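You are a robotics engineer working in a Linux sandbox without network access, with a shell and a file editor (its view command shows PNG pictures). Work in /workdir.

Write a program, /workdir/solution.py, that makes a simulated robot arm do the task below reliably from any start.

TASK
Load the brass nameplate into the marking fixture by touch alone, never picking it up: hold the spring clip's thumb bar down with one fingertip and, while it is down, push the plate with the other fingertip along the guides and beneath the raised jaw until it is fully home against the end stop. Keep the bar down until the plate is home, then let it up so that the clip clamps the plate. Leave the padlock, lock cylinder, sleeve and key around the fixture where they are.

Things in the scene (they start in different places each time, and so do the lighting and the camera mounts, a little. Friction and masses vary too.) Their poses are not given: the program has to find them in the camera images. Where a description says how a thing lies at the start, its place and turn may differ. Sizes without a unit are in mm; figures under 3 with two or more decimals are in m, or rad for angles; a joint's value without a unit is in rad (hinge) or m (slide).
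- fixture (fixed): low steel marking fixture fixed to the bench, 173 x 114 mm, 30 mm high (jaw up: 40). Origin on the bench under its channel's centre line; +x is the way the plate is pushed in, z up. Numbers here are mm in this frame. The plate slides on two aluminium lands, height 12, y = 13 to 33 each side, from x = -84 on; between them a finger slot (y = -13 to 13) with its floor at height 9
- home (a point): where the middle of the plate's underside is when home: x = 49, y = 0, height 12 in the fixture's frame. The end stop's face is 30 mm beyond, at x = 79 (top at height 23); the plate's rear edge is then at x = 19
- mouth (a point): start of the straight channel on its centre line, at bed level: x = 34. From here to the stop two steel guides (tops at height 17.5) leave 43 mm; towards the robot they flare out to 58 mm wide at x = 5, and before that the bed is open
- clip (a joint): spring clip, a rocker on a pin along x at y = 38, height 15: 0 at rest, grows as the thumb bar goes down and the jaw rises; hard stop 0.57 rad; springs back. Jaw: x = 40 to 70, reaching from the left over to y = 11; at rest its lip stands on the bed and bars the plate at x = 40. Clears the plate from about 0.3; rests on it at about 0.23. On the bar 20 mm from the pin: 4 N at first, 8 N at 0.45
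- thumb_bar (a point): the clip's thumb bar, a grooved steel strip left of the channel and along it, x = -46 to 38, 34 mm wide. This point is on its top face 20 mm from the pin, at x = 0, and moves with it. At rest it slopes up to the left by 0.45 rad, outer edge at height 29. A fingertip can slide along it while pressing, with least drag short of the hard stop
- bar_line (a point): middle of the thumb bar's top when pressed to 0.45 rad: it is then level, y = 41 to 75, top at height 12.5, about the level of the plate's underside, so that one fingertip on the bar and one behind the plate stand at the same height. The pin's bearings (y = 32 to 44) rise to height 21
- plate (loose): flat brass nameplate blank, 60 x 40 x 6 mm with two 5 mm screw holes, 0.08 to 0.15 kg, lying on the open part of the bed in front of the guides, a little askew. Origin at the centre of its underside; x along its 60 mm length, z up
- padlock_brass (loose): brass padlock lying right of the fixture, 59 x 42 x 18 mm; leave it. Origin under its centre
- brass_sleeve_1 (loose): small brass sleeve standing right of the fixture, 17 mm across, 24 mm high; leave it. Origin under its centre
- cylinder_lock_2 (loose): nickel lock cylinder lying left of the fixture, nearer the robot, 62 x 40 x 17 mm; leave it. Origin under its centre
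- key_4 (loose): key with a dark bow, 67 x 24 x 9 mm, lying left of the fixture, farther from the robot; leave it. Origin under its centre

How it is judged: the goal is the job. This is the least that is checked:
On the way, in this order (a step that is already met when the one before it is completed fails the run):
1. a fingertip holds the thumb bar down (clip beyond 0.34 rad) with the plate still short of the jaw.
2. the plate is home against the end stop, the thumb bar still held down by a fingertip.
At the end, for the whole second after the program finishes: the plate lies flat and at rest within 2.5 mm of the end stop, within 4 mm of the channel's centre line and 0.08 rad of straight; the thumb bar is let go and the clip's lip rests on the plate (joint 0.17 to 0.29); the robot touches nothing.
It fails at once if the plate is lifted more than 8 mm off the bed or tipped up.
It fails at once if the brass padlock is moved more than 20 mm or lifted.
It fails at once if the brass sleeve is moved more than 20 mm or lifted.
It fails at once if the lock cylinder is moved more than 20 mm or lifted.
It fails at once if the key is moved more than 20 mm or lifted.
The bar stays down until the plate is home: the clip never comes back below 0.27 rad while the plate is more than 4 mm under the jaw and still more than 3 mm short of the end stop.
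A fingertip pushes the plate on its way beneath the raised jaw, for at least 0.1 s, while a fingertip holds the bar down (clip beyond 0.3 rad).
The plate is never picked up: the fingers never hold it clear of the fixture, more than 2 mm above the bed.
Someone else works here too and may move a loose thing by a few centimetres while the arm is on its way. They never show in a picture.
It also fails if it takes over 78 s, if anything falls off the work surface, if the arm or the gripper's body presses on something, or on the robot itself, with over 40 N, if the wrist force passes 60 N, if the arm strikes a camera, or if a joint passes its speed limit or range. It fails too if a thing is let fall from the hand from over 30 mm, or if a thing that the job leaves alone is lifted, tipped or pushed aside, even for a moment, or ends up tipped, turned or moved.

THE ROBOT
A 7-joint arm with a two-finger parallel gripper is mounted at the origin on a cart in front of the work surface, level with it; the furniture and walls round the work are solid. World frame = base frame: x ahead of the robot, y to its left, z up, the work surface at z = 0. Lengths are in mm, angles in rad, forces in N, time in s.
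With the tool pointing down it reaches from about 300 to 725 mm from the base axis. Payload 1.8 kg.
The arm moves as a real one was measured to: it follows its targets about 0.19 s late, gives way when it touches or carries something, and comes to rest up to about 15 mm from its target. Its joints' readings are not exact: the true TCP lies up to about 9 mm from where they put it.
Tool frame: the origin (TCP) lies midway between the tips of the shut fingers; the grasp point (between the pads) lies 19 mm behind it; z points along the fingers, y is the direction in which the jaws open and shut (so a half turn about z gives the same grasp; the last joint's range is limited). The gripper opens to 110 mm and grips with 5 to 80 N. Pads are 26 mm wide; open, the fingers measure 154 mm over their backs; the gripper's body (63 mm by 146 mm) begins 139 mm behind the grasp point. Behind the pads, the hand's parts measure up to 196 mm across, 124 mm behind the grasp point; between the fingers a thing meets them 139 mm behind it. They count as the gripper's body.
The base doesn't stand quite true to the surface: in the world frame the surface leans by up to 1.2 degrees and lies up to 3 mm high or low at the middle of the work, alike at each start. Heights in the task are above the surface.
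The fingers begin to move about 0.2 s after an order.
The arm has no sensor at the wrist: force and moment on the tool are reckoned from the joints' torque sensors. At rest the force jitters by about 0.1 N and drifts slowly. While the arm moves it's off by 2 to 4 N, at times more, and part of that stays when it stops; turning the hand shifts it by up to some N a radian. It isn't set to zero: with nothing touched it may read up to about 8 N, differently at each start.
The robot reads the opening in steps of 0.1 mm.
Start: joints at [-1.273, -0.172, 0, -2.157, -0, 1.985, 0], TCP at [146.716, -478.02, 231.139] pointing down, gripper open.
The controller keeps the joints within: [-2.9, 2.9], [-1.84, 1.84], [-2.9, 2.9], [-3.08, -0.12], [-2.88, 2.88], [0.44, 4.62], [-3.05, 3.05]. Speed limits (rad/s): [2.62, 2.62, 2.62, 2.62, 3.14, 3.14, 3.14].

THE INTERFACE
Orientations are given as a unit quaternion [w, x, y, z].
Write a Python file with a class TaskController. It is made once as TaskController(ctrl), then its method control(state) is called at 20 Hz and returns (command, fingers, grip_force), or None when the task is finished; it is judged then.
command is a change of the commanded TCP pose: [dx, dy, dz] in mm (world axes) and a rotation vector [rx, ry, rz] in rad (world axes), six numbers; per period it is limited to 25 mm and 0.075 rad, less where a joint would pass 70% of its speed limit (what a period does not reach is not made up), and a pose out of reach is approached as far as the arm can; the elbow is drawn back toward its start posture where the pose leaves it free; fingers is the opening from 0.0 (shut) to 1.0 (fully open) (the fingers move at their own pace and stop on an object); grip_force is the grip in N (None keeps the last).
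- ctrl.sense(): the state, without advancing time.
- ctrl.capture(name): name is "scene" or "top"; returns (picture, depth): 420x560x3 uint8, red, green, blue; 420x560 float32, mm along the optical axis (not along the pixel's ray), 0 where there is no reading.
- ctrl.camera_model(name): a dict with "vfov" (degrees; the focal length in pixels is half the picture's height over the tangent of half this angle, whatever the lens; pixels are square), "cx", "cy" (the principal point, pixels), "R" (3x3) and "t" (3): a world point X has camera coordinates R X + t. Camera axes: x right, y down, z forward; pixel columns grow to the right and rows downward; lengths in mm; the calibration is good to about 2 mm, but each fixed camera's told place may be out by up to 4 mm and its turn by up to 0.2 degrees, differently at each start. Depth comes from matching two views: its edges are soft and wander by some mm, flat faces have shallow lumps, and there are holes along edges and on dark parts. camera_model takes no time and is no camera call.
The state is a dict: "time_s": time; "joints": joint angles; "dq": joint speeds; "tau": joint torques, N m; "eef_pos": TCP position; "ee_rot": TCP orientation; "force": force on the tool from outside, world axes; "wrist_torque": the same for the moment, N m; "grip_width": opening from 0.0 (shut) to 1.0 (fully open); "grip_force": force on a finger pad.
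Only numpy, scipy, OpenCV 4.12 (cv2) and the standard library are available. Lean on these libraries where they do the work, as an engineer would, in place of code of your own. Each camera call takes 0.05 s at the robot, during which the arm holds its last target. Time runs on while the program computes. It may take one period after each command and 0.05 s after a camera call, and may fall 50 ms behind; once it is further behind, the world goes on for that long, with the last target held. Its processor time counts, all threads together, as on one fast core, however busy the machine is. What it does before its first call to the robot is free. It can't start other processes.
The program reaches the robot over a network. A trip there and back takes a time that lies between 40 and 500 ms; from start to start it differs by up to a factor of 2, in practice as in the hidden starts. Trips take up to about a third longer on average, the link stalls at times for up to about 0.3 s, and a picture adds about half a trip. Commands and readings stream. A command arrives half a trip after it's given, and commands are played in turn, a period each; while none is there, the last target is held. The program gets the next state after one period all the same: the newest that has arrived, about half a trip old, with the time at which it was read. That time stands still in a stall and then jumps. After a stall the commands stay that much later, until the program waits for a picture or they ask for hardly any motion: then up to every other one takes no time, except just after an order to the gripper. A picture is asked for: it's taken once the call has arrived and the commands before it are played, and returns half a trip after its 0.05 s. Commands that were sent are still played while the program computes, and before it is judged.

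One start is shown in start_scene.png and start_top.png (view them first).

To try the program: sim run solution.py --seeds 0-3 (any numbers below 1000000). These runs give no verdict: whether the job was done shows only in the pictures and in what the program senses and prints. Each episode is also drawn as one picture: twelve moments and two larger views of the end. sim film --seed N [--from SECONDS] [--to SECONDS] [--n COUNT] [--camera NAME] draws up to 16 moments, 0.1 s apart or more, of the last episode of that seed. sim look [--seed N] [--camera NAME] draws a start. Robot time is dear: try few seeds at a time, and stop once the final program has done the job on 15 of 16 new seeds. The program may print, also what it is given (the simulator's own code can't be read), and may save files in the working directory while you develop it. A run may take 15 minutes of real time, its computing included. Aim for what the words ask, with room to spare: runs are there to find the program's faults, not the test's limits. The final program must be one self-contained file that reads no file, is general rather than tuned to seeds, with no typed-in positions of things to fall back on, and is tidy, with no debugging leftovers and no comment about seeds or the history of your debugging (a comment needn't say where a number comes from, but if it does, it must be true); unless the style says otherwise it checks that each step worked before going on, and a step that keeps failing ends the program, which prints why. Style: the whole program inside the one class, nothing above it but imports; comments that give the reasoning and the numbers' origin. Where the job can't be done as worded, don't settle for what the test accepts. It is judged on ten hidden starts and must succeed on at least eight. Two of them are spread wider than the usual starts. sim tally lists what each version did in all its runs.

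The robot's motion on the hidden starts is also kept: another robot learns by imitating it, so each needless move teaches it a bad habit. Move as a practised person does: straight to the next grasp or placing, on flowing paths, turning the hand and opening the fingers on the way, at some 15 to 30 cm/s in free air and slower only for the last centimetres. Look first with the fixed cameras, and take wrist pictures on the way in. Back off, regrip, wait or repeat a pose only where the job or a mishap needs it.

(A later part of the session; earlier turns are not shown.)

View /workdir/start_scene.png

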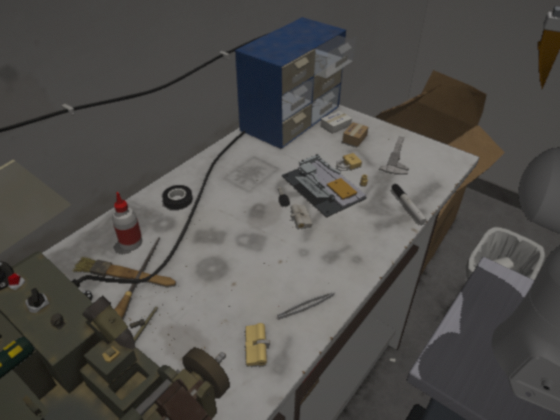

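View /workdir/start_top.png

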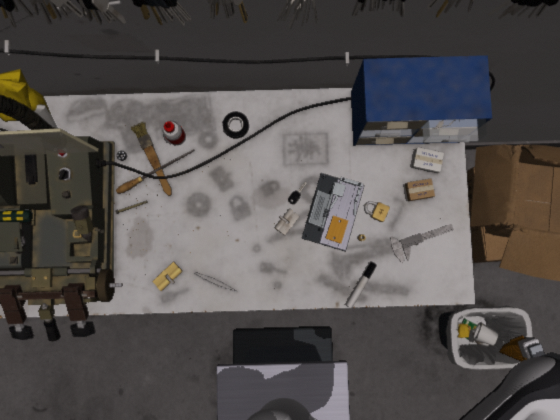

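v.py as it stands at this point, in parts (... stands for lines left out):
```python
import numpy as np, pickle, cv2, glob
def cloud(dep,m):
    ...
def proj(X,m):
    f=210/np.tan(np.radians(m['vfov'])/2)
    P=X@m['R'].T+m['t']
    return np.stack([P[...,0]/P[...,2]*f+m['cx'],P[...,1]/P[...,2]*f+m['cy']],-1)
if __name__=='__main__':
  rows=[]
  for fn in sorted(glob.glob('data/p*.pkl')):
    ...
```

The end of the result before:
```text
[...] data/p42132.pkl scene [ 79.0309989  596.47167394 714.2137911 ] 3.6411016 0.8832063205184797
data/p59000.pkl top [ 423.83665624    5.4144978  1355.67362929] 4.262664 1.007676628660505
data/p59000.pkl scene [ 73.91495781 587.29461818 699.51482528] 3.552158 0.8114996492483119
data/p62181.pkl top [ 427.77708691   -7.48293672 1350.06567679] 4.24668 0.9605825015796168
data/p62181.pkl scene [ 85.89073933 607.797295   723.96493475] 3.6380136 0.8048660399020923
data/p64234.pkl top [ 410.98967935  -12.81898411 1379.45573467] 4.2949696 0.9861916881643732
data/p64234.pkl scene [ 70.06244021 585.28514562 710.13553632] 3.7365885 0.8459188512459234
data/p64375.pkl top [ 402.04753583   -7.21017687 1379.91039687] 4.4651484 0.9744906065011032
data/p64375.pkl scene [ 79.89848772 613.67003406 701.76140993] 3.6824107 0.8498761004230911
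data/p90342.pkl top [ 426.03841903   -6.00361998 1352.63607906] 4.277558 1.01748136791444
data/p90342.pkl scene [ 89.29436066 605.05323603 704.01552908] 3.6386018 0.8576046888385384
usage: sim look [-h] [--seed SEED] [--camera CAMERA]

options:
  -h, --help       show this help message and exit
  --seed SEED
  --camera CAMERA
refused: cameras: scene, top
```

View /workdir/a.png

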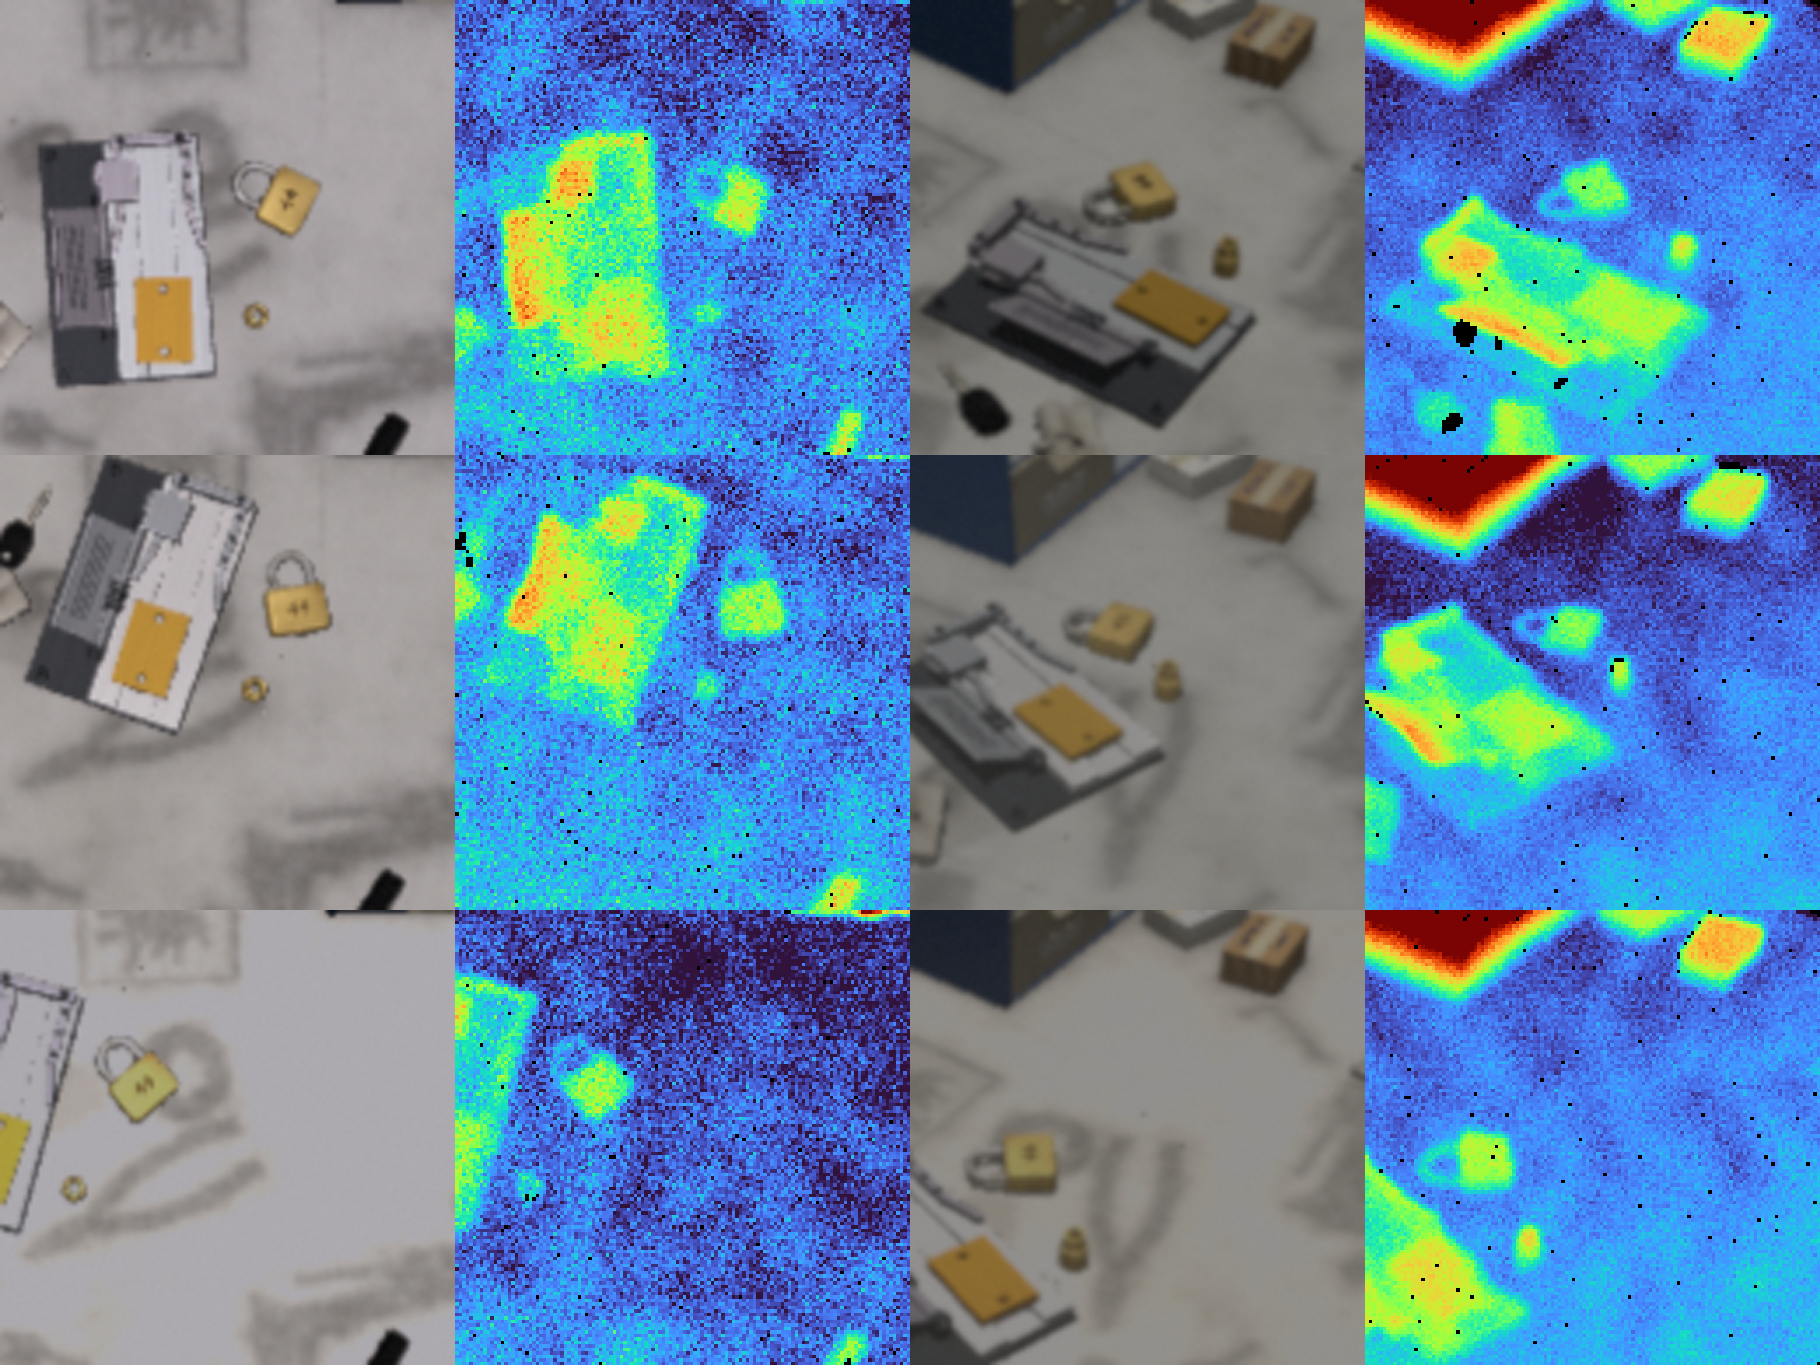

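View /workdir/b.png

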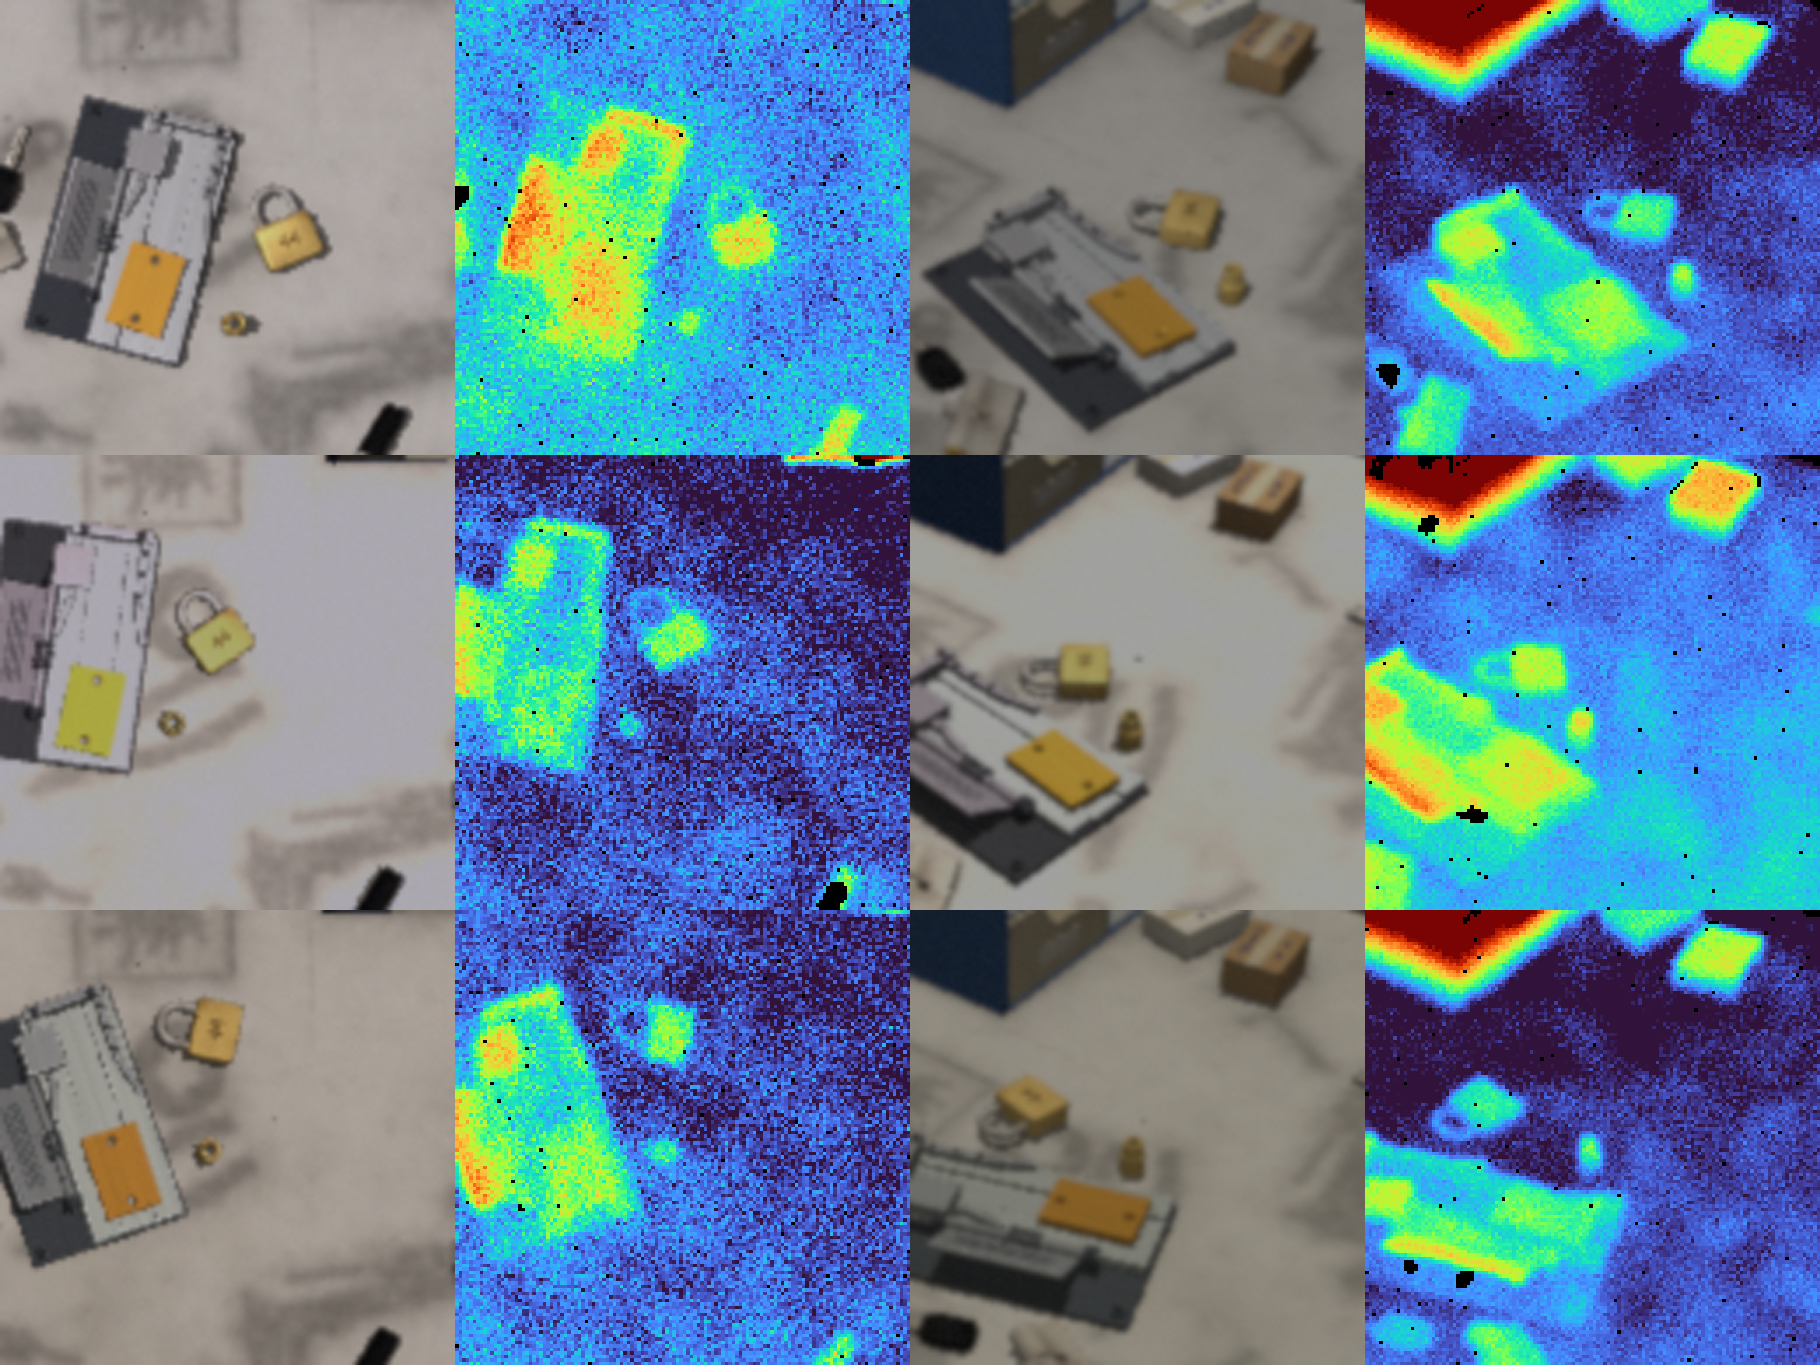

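```bash
cd /workdir; cat > probe2.py <<'E'
import numpy as np, pickle
from scipy.spatial.transform import Rotation as Ro
class TaskController:
    def __init__(s, ctrl):
        s.c=ctrl; s.g=s.run(); s.log=[]; s.pics=[]; s.w=1.0
    def control(s, st):
        s.st=st
        r=next(s.g,None)
        if r is not None: s.log.append((st,s.p.copy(),s.yaw))
        return r
    def go(s,p,yaw,T,hold=30):
        p0=s.p.copy(); y0=s.yaw; n=int(T*20)
        for i in range(1,n+1):
            u=i/n; u=u**3*(10-15*u+6*u*u)
            q=p0+(np.array(p)-p0)*u; y=y0+(yaw-y0)*u
            c=np.r_[q-s.p,0,0,y-s.yaw]; s.p=q; s.yaw=y
            yield c,s.w,40
        for i in range(hold): yield np.zeros(6),s.w,40
    def pic(s):
        s.pics.append((s.c.capture('scene'),s.c.capture('top'),s.c.sense()))
    def run(s):
        s.p=s.st['eef_pos'].copy(); s.yaw=-1.273
        s.pic(); s.w=0.6
        yield from s.go([450,-80,70],-0.6,2.8); s.pic()
        yield from s.go([450,-80,50],-0.6,1); s.pic()
        yield from s.go([530,-80,50],0,3); s.pic()
        yield from s.go([530,-80,80],0,1); s.pic()
        yield from s.go([330,330,380],-0.9,3.5,10); s.pic()
        yield from s.go([330,330,380],0.67,2.,10); s.pic()
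        pickle.dump(dict(log=s.log,pics=s.pics,sm=s.c.camera_model('scene'),tm=s.c.camera_model('top')),open('data/arm.pkl','wb'))
E
sim run probe2.py --seeds 0; ls pics
cat > a.py <<'E'
import pickle,numpy as np,cv2
from v import *
from scipy.spatial.transform import Rotation as Ro
np.set_printoptions(precision=2,suppress=True,linewidth=200)
d=pickle.load(open('data/arm.pkl','rb'))
for st,p,y in d['log'][:330:4]:
    R=Ro.from_quat(st['ee_rot'],scalar_first=True); Rc=Ro.from_euler('z',y)*Ro.from_euler('x',np.pi)
    print('%.2f'%st['time_s'],p,st['eef_pos']-p,(R*Rc.inv()).as_rotvec()*100,st['force'],round(st['grip_width'],3))
t=[]
for (sc,tp,st) in d['pics'][1:]:
    c=proj(st['eef_pos'],d['sm']); 
    im=cv2.getRectSubPix(sc[0][...,::-1].copy(),(150,150),(c[0],c[1]-30)); im=cv2.resize(im,None,fx=4,fy=4,interpolation=cv2.INTER_CUBIC)
    R=Ro.from_quat(st['ee_rot'],scalar_first=True).as_matrix()
    for sg in(-1,1):
        q=proj(st['eef_pos']+R[:,1]*sg*55*st['grip_width'],d['sm']); q=(q-c+[74.5,104.5]+.5)*4-.5
        cv2.circle(im,tuple(q.round().astype(int).tolist()),2,(0,255,0),-1)
    t.append(im)
cv2.imwrite('a.png',np.vstack([np.hstack(t[:3]),np.hstack(t[3:])]))
cv2.imwrite('b.png',np.vstack([np.hstack([d['pics'][i][k][0][...,::-1] for i in (1,3,6)]) for k in (0,1)]))
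E
python3 a.py
```

View /workdir/a.png

View /workdir/b.png

```text
seed 0: ran (25.22 s)
  peaks (forces smoothed over 0.04 s; joint_speed as a share of its limit): {'wrist_N': 1.2, 'joint_speed': 0.44}
seed 0 drawn, picture: /workdir/pics/film_7_0.png
1 run
film_7_0.png
0.00 [ 146.98 -478.51  231.99] [-0.02 -0.02  0.01] [-0.19 -0.06  0.01] [ 2.1   2.44 -3.98] 1.0
0.60 [ 148.84 -476.06  230.99] [-1.88 -2.46  0.99] [-0.19 -0.06 -0.4 ] [ 2.01  2.03 -3.97] 1.0
0.81 [ 156.7  -465.72  226.79] [ -9.6  -12.78   5.2 ] [-0.19 -0.05 -2.11] [ 2.01  2.01 -3.91] 0.846
1.00 [ 172.9  -444.42  218.13] [-23.31 -33.13  13.67] [-0.18  0.02 -5.17] [ 1.88  2.18 -4.12] 0.605
1.21 [ 197.82 -411.64  204.81] [-39.52 -56.58  21.4 ] [ 0.87  0.65 -8.41] [ 1.34  1.62 -4.  ] 0.6
1.38 [ 230.36 -368.85  187.42] [-57.78 -81.25  30.03] [  1.64   1.53 -11.57] [ 0.52  2.7  -5.46] 0.6
1.60 [ 268.27 -318.99  167.15] [-66.36 -96.27  35.79] [  1.71   1.97 -13.4 ] [ 0.39  2.94 -5.02] 0.6
1.80 [ 308.62 -265.93  145.58] [ -70.9  -104.72   39.92] [  1.64   2.04 -14.85] [-0.02  0.73 -4.25] 0.6
2.01 [ 348.14 -213.95  124.45] [ -69.13 -101.99   39.77] [  1.33   2.03 -14.72] [-2.06  2.29 -4.36] 0.6
2.20 [ 383.7  -167.19  105.44] [-66.59 -95.89  38.33] [  0.77   1.9  -14.05] [-1.92  3.35 -4.85] 0.6
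2.40 [ 412.65 -129.11   89.96] [-60.19 -81.27  36.2 ] [ -0.48   1.39 -11.89] [-1.92  3.02 -5.15] 0.6
2.60 [ 433.27 -102.     78.94] [-49.1  -62.71  30.88] [-1.39  0.75 -8.87] [-1.69  2.18 -5.09] 0.6
2.81 [445.14 -86.4   72.6 ] [-35.82 -37.17  19.27] [-0.56  0.2  -5.66] [-2.91  1.58 -5.36] 0.6
3.01 [449.57 -80.56  70.23] [-21.51 -16.12  10.81] [ 0.36  0.14 -2.7 ] [-3.18  2.38 -5.27] 0.6
3.21 [450. -80.  70.] [-10.08  -2.04   4.55] [ 0.74  0.37 -0.4 ] [-2.7   1.37 -4.75] 0.6
3.41 [450. -80.  70.] [-5.36  3.63  1.51] [1.02 0.62 0.55] [-4.11  1.71 -4.14] 0.6
3.61 [450. -80.  70.] [-4.65  2.96  1.13] [1.11 0.68 0.63] [-4.59  2.23 -4.5 ] 0.6
3.79 [450. -80.  70.] [-4.57  2.39  1.42] [1.1  0.63 0.62] [-4.21  2.29 -4.73] 0.6
4.00 [450. -80.  70.] [-4.46  2.64  1.6 ] [1.11 0.6  0.64] [-4.53  2.47 -4.62] 0.6
4.21 [450. -80.  70.] [-4.48  2.78  1.59] [1.13 0.61 0.65] [-4.23  2.57 -4.66] 0.6
4.39 [450. -80.  70.] [-4.52  2.82  1.54] [1.16 0.62 0.65] [-4.12  2.39 -4.84] 0.6
4.61 [450. -80.  70.] [-4.53  2.89  1.52] [1.18 0.63 0.65] [-4.27  2.45 -4.67] 0.6
5.30 [450.   -80.    69.47] [-4.55  3.23  1.98] [1.24 0.65 0.66] [-4.25  2.12 -4.63] 0.6
5.50 [450.  -80.   65.3] [-4.57  3.17  6.15] [1.23 0.65 0.67] [-4.3   1.98 -4.76] 0.6
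5.69 [450.   -80.    58.14] [-4.42  2.99 12.8 ] [1.22 0.64 0.65] [-4.27  1.58 -4.58] 0.6
5.88 [450.   -80.    52.07] [-3.34  2.81 15.98] [1.19 0.53 0.65] [-2.84  2.37 -3.9 ] 0.6
6.09 [450.   -80.    50.02] [-1.95  2.67 11.37] [1.25 0.54 0.63] [-2.69  3.22 -5.28] 0.6
6.30 [450. -80.  50.] [-1.43  2.71  4.6 ] [1.39 0.75 0.62] [-2.34  2.7  -4.5 ] 0.6
6.50 [450. -80.  50.] [-1.57  2.84  1.91] [1.47 0.93 0.62] [-2.24  2.51 -3.49] 0.6
6.70 [450. -80.  50.] [-1.51  2.91  1.87] [1.46 0.92 0.63] [-2.27  2.68 -3.45] 0.6
6.90 [450. -80.  50.] [-1.46  2.94  1.92] [1.46 0.91 0.64] [-2.55  2.6  -3.36] 0.6
7.09 [450. -80.  50.] [-1.45  2.93  1.94] [1.46 0.9  0.63] [-2.65  2.83 -3.65] 0.6
7.30 [450. -80.  50.] [-1.44  2.93  1.96] [1.45 0.9  0.64] [-2.42  2.8  -3.61] 0.6
7.50 [450. -80.  50.] [-1.43  2.94  1.99] [1.46 0.89 0.64] [-2.33  2.6  -3.58] 0.6
7.69 [450. -80.  50.] [-1.42  2.94  2.01] [1.45 0.89 0.63] [-2.09  2.92 -3.67] 0.6
8.38 [450.41 -80.    50.  ] [-1.79  3.03  2.04] [1.46 0.88 0.33] [-2.24  2.97 -3.59] 0.6
8.58 [452.13 -80.    50.  ] [-3.52  2.97  2.04] [ 1.44  0.9  -0.94] [-2.13  3.02 -3.6 ] 0.6
8.77 [455.72 -80.    50.  ] [-7.03  3.    2.06] [ 1.36  0.9  -3.48] [-2.09  2.75 -3.85] 0.6
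8.96 [461.34 -80.    50.  ] [-12.17   3.35   2.07] [ 1.13  0.85 -7.22] [-2.76  2.2  -3.58] 0.6
9.18 [468.81 -80.    50.  ] [-17.66   4.2    2.04] [  0.87   0.77 -10.99] [-3.57  2.23 -3.57] 0.6
9.38 [477.73 -80.    50.  ] [-20.75   4.23   2.55] [  0.81   0.44 -13.65] [-3.07  2.45 -4.72] 0.6
9.58 [487.5 -80.   50. ] [-21.86   4.02   2.73] [  0.81   0.02 -15.17] [-5.26  1.56 -3.96] 0.6
9.78 [497.45 -80.    50.  ] [-22.02   3.99   2.58] [  0.82  -0.41 -16.16] [-4.89  0.15 -4.54] 0.6
9.98 [506.88 -80.    50.  ] [-20.62   3.99   2.39] [  0.83  -0.92 -16.04] [-5.15 -0.29 -4.34] 0.6
10.18 [515.13 -80.    50.  ] [-17.99   3.9    2.13] [  0.83  -1.46 -15.18] [-4.21  0.37 -5.04] 0.6
10.38 [521.72 -80.    50.  ] [-13.18   3.8    1.69] [  0.83  -2.04 -12.85] [-6.06  0.78 -4.53] 0.6
10.58 [526.33 -80.    50.  ] [-8.49  3.74  1.16] [  0.83  -2.4  -10.21] [-5.68  0.51 -4.32] 0.6
10.78 [528.94 -80.    50.  ] [-4.58  3.8   0.9 ] [ 0.84 -2.41 -7.48] [-6.57  0.28 -3.82] 0.6
10.97 [529.91 -80.    50.  ] [-0.67  3.76  0.72] [ 0.85 -2.4  -4.75] [-5.6   0.07 -5.25] 0.6
11.18 [530. -80.  50.] [2.19 3.71 0.46] [ 0.84 -2.37 -2.76] [-6.62 -0.69 -5.92] 0.6
11.38 [530. -80.  50.] [3.3  3.59 0.24] [ 0.81 -2.34 -1.96] [-7.76 -0.5  -5.68] 0.6
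11.58 [530. -80.  50.] [3.43 3.44 0.16] [ 0.76 -2.32 -1.76] [-7.26 -0.4  -5.97] 0.6
11.78 [530. -80.  50.] [3.43 3.32 0.16] [ 0.71 -2.31 -1.7 ] [-6.88 -0.36 -5.81] 0.6
11.97 [530. -80.  50.] [3.4  3.18 0.14] [ 0.66 -2.3  -1.68] [-6.65 -0.49 -5.99] 0.6
12.18 [530. -80.  50.] [3.39 3.08 0.14] [ 0.62 -2.29 -1.65] [-6.62 -0.27 -6.08] 0.6
12.38 [530. -80.  50.] [3.37 2.96 0.13] [ 0.58 -2.29 -1.64] [-6.83  0.02 -5.84] 0.6
12.57 [530. -80.  50.] [3.35 2.86 0.12] [ 0.54 -2.28 -1.62] [-6.51  0.03 -5.64] 0.6
13.29 [530.  -80.   50.8] [ 3.35  2.66 -0.67] [ 0.46 -2.27 -1.58] [-6.22  0.01 -5.58] 0.6
13.49 [530.   -80.    57.06] [ 3.35  2.63 -6.92] [ 0.45 -2.27 -1.58] [-6.42  0.07 -5.59] 0.6
13.69 [530.   -80.    67.79] [  3.44   2.57 -17.02] [ 0.45 -2.13 -1.56] [-5.9  -0.3  -5.63] 0.6
13.88 [530.   -80.    76.89] [  4.86   2.32 -22.89] [ 0.48 -1.79 -1.52] [-5.82  1.04 -5.17] 0.6
14.09 [530.   -80.    79.97] [  7.02   1.8  -17.76] [ 0.46 -1.54 -1.49] [-6.15  0.09 -5.66] 0.6
14.28 [530. -80.  80.] [ 7.87  1.49 -8.7 ] [ 0.38 -1.68 -1.47] [-5.94 -0.4  -5.11] 0.6
14.48 [530. -80.  80.] [ 7.89  1.42 -4.67] [ 0.31 -1.84 -1.46] [-5.34 -1.21 -5.15] 0.6
14.69 [530. -80.  80.] [ 7.74  1.39 -4.64] [ 0.29 -1.8  -1.45] [-5.32 -1.17 -5.69] 0.6
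14.89 [530. -80.  80.] [ 7.69  1.32 -4.66] [ 0.28 -1.79 -1.45] [-5.26 -1.22 -5.36] 0.6
15.09 [530. -80.  80.] [ 7.69  1.29 -4.67] [ 0.26 -1.79 -1.44] [-5.35 -1.2  -5.48] 0.6
15.28 [530. -80.  80.] [ 7.69  1.25 -4.66] [ 0.25 -1.79 -1.44] [-5.26 -1.28 -5.48] 0.6
15.48 [530. -80.  80.] [ 7.7   1.23 -4.65] [ 0.24 -1.79 -1.43] [-5.6  -1.29 -5.49] 0.6
15.69 [529.99 -79.99  80.01] [ 7.68  1.2  -4.68] [ 0.23 -1.78 -1.42] [-5.33 -1.39 -5.62] 0.6
16.38 [529.35 -78.66  80.98] [ 8.32 -0.18 -5.65] [ 0.2  -1.78 -1.12] [-5.39 -1.13 -5.51] 0.6
16.58 [526.53 -72.88  85.21] [11.13 -5.92 -9.88] [ 0.19 -1.78  0.15] [-5.25 -1.13 -5.53] 0.6
16.78 [520.49 -60.51  94.26] [ 16.86 -17.28 -18.86] [ 0.19 -1.66  3.04] [-5.37 -1.32 -6.38] 0.6
16.98 [510.77 -40.59 108.84] [ 25.44 -33.15 -30.15] [ 0.19 -1.39  7.61] [-4.58 -2.34 -5.64] 0.6
17.18 [497.38 -13.14 128.92] [ 36.51 -50.59 -41.21] [ 0.19 -1.13 11.5 ] [-5.18 -1.48 -5.72] 0.6
17.38 [480.73  21.01 153.91] [ 45.32 -63.95 -51.04] [ 0.19 -0.83 14.74] [-3.85 -2.34 -5.53] 0.6
17.57 [461.52  60.39 182.72] [ 52.44 -76.21 -60.31] [-0.03 -0.49 18.  ] [-4.51 -0.54 -6.56] 0.6
17.77 [440.69 103.08 213.96] [ 56.79 -84.95 -65.64] [-0.61 -0.18 20.36] [-4.34  0.44 -5.55] 0.6
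17.98 [419.31 146.92 246.04] [ 57.49 -86.52 -66.27] [-0.7  -0.07 21.23] [-3.53 -0.28 -3.94] 0.6
18.18 [398.48 189.61 277.28] [ 54.45 -85.91 -67.09] [-0.78 -0.29 21.36] [-4.42  0.76 -6.09] 0.6
18.38 [379.27 228.99 306.09] [ 49.53 -84.1  -66.29] [-0.98 -0.54 20.82] [-3.12  1.94 -4.23] 0.6
18.57 [362.62 263.14 331.08] [ 44.06 -76.33 -59.27] [-1.05 -1.07 18.88] [-2.06  1.34 -3.88] 0.6
18.78 [349.23 290.59 351.16] [ 40.08 -69.73 -53.24] [-1.03 -1.61 17.15] [-1.61  2.36 -4.67] 0.6
```

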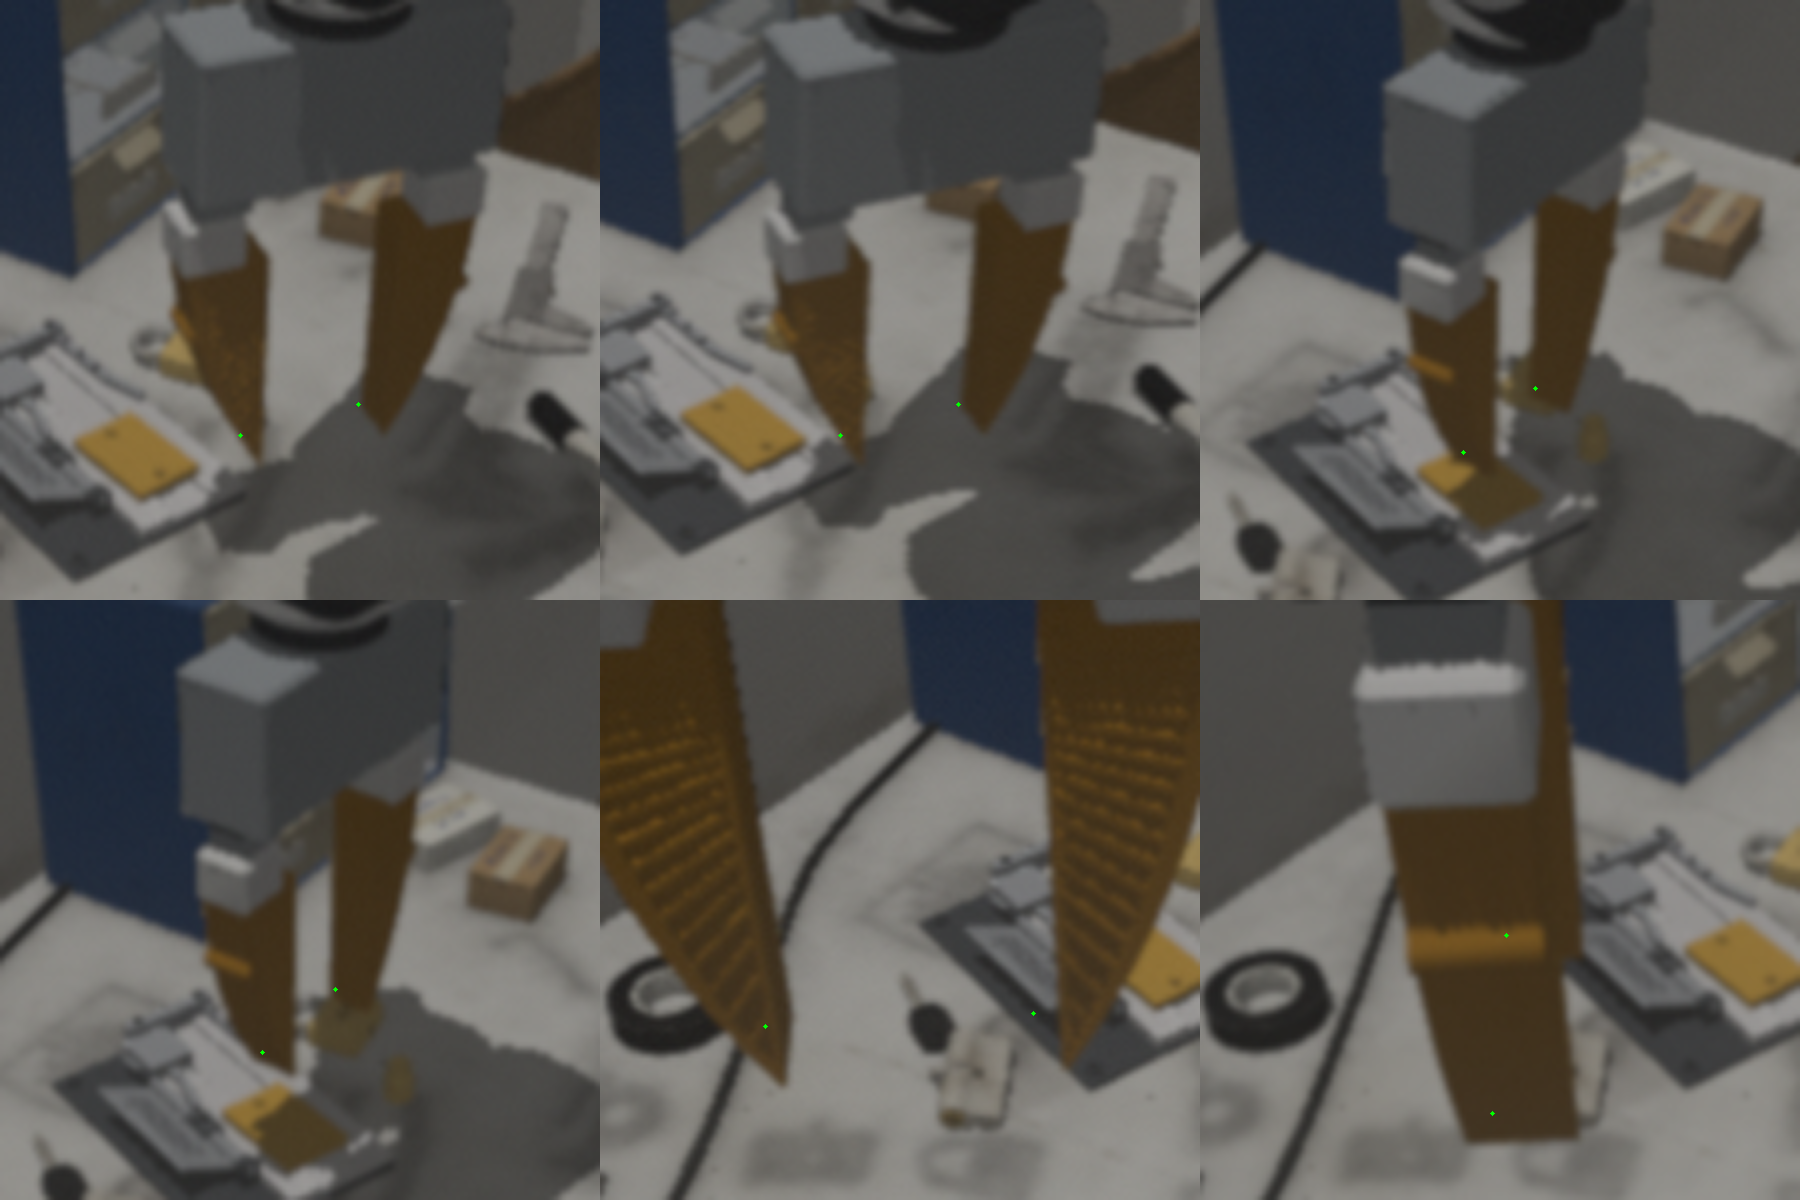

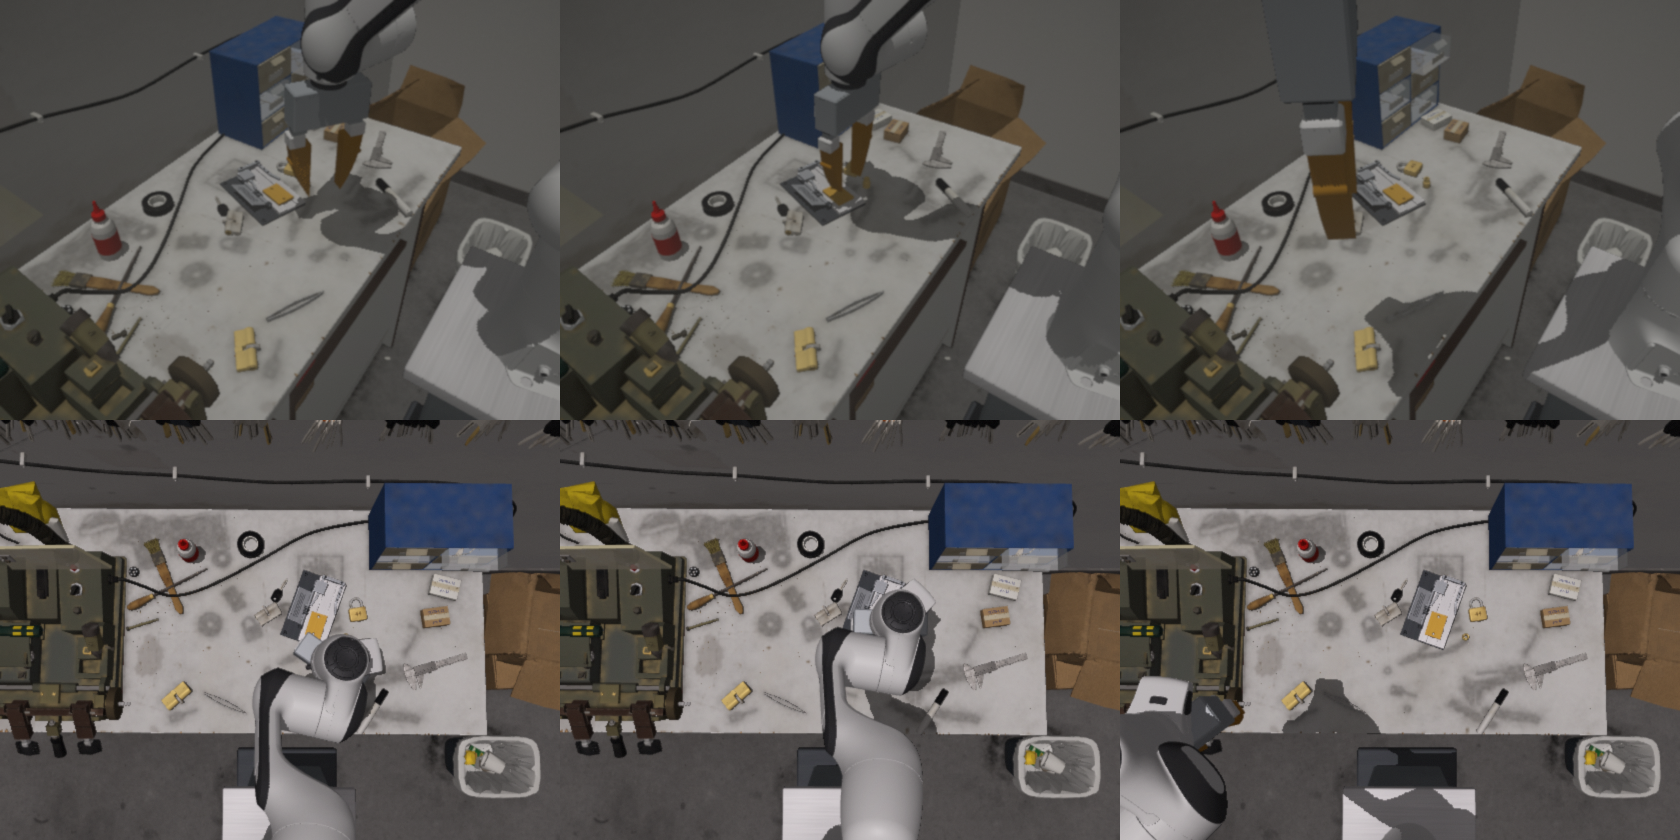

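View /workdir/pics/film_7_0.png

```bash
cd /workdir; cat > f.py <<'E'
import pickle,numpy as np,cv2,glob,time
from v import *
from scipy.optimize import least_squares
np.set_printoptions(precision=3,suppress=True,linewidth=200)
def ortho(im,m,X):
    uv=proj(X,m).astype(np.float32); return cv2.remap(im,uv[...,0],uv[...,1],cv2.INTER_CUBIC)
def plane(dep,m,c,r):
    P=cloud(dep,m)[dep>0]; P=P[(np.hypot(*(P[:,:2]-c).T)<r)&(abs(P[:,2])<15)]
    A=np.c_[P[:,:2]-c,np.ones(len(P))]; k=np.ones(len(P),bool)
    for t in (8,6,5,5,5,5):
        s=np.linalg.lstsq(A[k],P[k,2],rcond=None)[0]; k=abs(A@s-P[:,2])<t
    return s
out=[];res={}
for fn in sorted(glob.glob('data/p*.pkl')):
    d=pickle.load(open(fn,'rb')); im,dep=d['top'][0]; m=d['top_m']
    xs=np.arange(300,720,2.);ys=np.arange(-300,220,2.)
    X=np.stack([*np.meshgrid(xs,ys,indexing='ij'),np.full((len(xs),len(ys)),10.)],-1)
    g=ortho(im,m,X).max(-1).astype(np.float32)
    best=[]
    a,b=np.meshgrid(np.arange(-60,61)*2.,np.arange(-60,61)*2.,indexing='ij')
    for yaw in np.radians(np.arange(-40,41,1)):
        x=a*np.cos(yaw)+b*np.sin(yaw); y=-a*np.sin(yaw)+b*np.cos(yaw)
        T=np.ones_like(x); T[(x>-86)&(x<87)&(y>33)&(y<79)]=0; T[(x>-46)&(x<38)&(y>41)&(y<72)]=.5; T[(x>40)&(x<70)&(y>11)&(y<44)]=.7
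        T[(x>-86)&(x<87)&(y>-35)&(y<-33)]=0
        M=((abs(x)<96)&(y>-43)&(y<88)).astype(np.float32)
        r=cv2.matchTemplate(g,T.astype(np.float32),cv2.TM_CCOEFF_NORMED,mask=M); _,v,_,l=cv2.minMaxLoc(r)
        best.append((v,xs[l[1]+60],ys[l[0]+60],yaw))
    v,x0,y0,yaw=max(best); res[fn]=(x0,y0,yaw)
    print(fn,v,x0,y0,np.degrees(yaw),[plane(d[n][0][1],d[n+'_m'],np.array([x0,y0]),r)*[57.3,57.3,1] for n in('top','scene') for r in (150,300)])
    a,b=np.meshgrid(np.arange(110,-110,-.4),np.arange(100,-60,-.4),indexing='ij')
    X=np.stack([x0+a*np.cos(yaw)-b*np.sin(yaw),y0+a*np.sin(yaw)+b*np.cos(yaw),a*0+12],-1)
    out.append(ortho(im,m,X)[...,::-1])
pickle.dump(res,open('data/coarse.pkl2','wb'))
out=[np.ascontiguousarray(o) for o in out]
av=np.mean(out,0).astype(np.uint8); av=cv2.resize(av,None,fx=2,fy=2)
for x in range(-100,101,20):
    cv2.putText(av,str(x),(0,int((110-x)*5)),0,.5,(0,0,255)); 
    for y in range(-40,100,20): cv2.circle(av,(int((100-y)*5),int((110-x)*5)),1,(0,0,255),-1); cv2.putText(av,str(y),(int((100-y)*5),12),0,.5,(0,0,255))
cv2.imwrite('a.png',np.hstack([np.vstack([np.hstack(out[:3]),np.hstack(out[3:])]),av]))
E
python3 f.py
```

View /workdir/a.png

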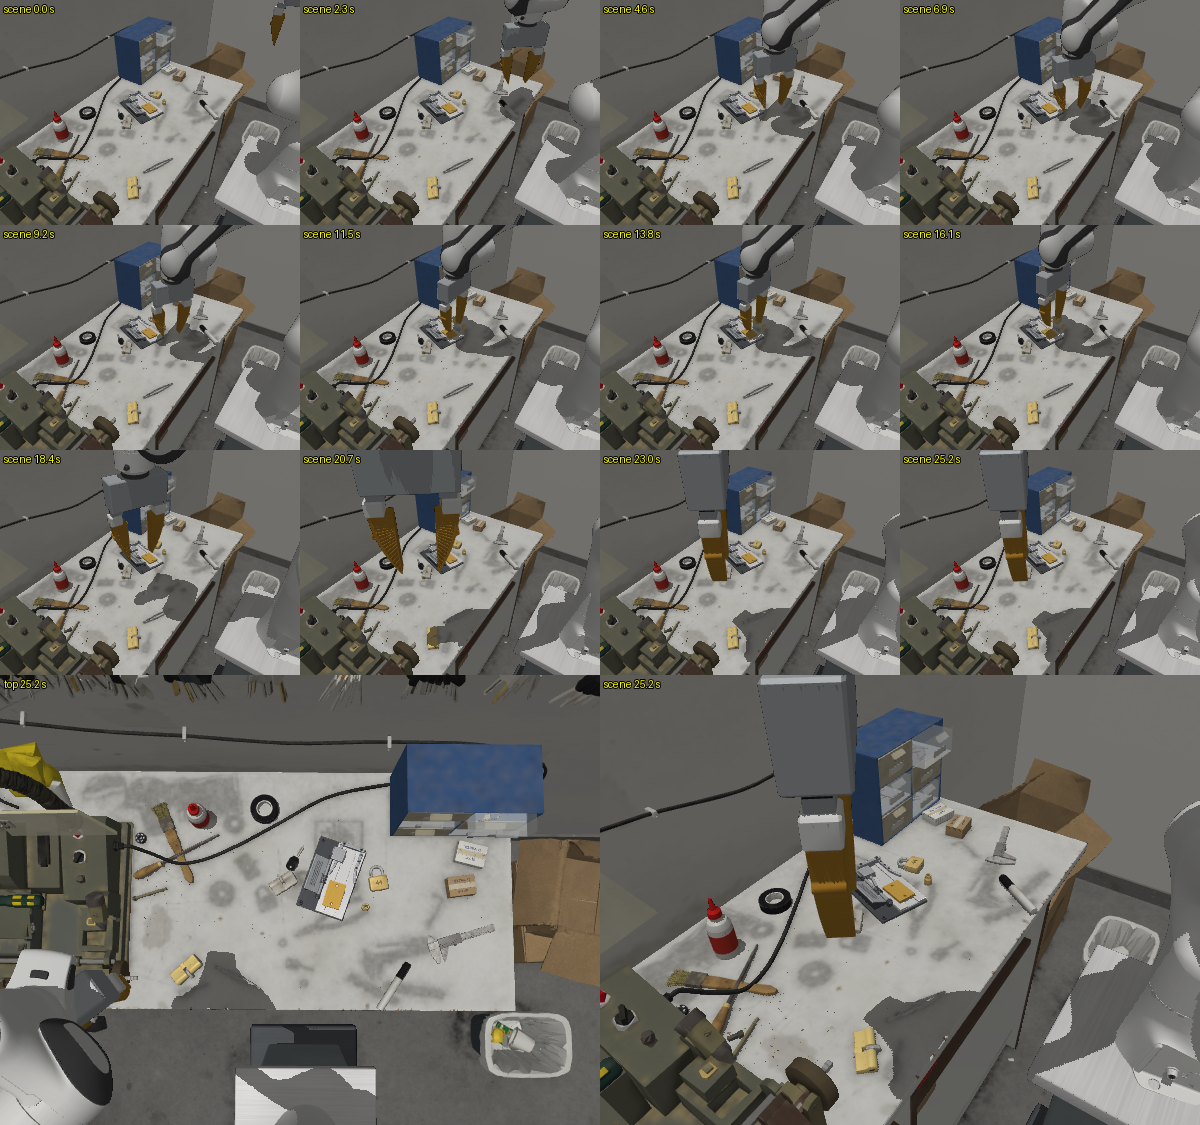

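```text
data/p42132.pkl 0.8051543235778809 502.0 -68.0 3.0000000000000004 [array([-1.24 ,  0.95 , -0.379]), array([-0.966,  0.438, -1.044]), array([-0.872,  0.594, -1.044]), array([-0.843,  0.433, -1.664])]
data/p59000.pkl 0.7935637831687927 578.0 -78.0 -20.0 [array([-0.621,  0.816, -0.781]), array([-0.853,  0.475, -0.918]), array([-0.902,  0.903, -3.701]), array([-1.13 ,  0.723, -3.757])]
data/p62181.pkl 0.8387119770050049 552.0 38.0 -17.0 [array([-0.654,  0.917, -2.822]), array([-0.972,  0.628, -3.456]), array([-0.748,  0.879,  0.651]), array([-0.896,  0.603,  0.449])]
data/p64234.pkl 0.7735739946365356 514.0 -70.0 -17.0 [array([-0.637,  1.209,  2.473]), array([-0.685,  0.641,  2.206]), array([-0.739,  0.82 , -5.401]), array([-0.811,  0.637, -5.672])]
data/p64375.pkl 0.8312261700630188 548.0 -26.0 -9.0 [array([-0.418,  0.713, -5.083]), array([-0.971,  0.504, -5.991]), array([-0.991,  0.53 ,  1.114]), array([-0.945,  0.524,  0.668])]
data/p90342.pkl 0.8254326581954956 540.0 -30.0 18.0 [array([-0.908,  1.027, -3.2  ]), array([-0.9  ,  0.679, -3.82 ]), array([-0.886,  0.777, -5.75 ]), array([-0.807,  0.728, -6.207])]
```

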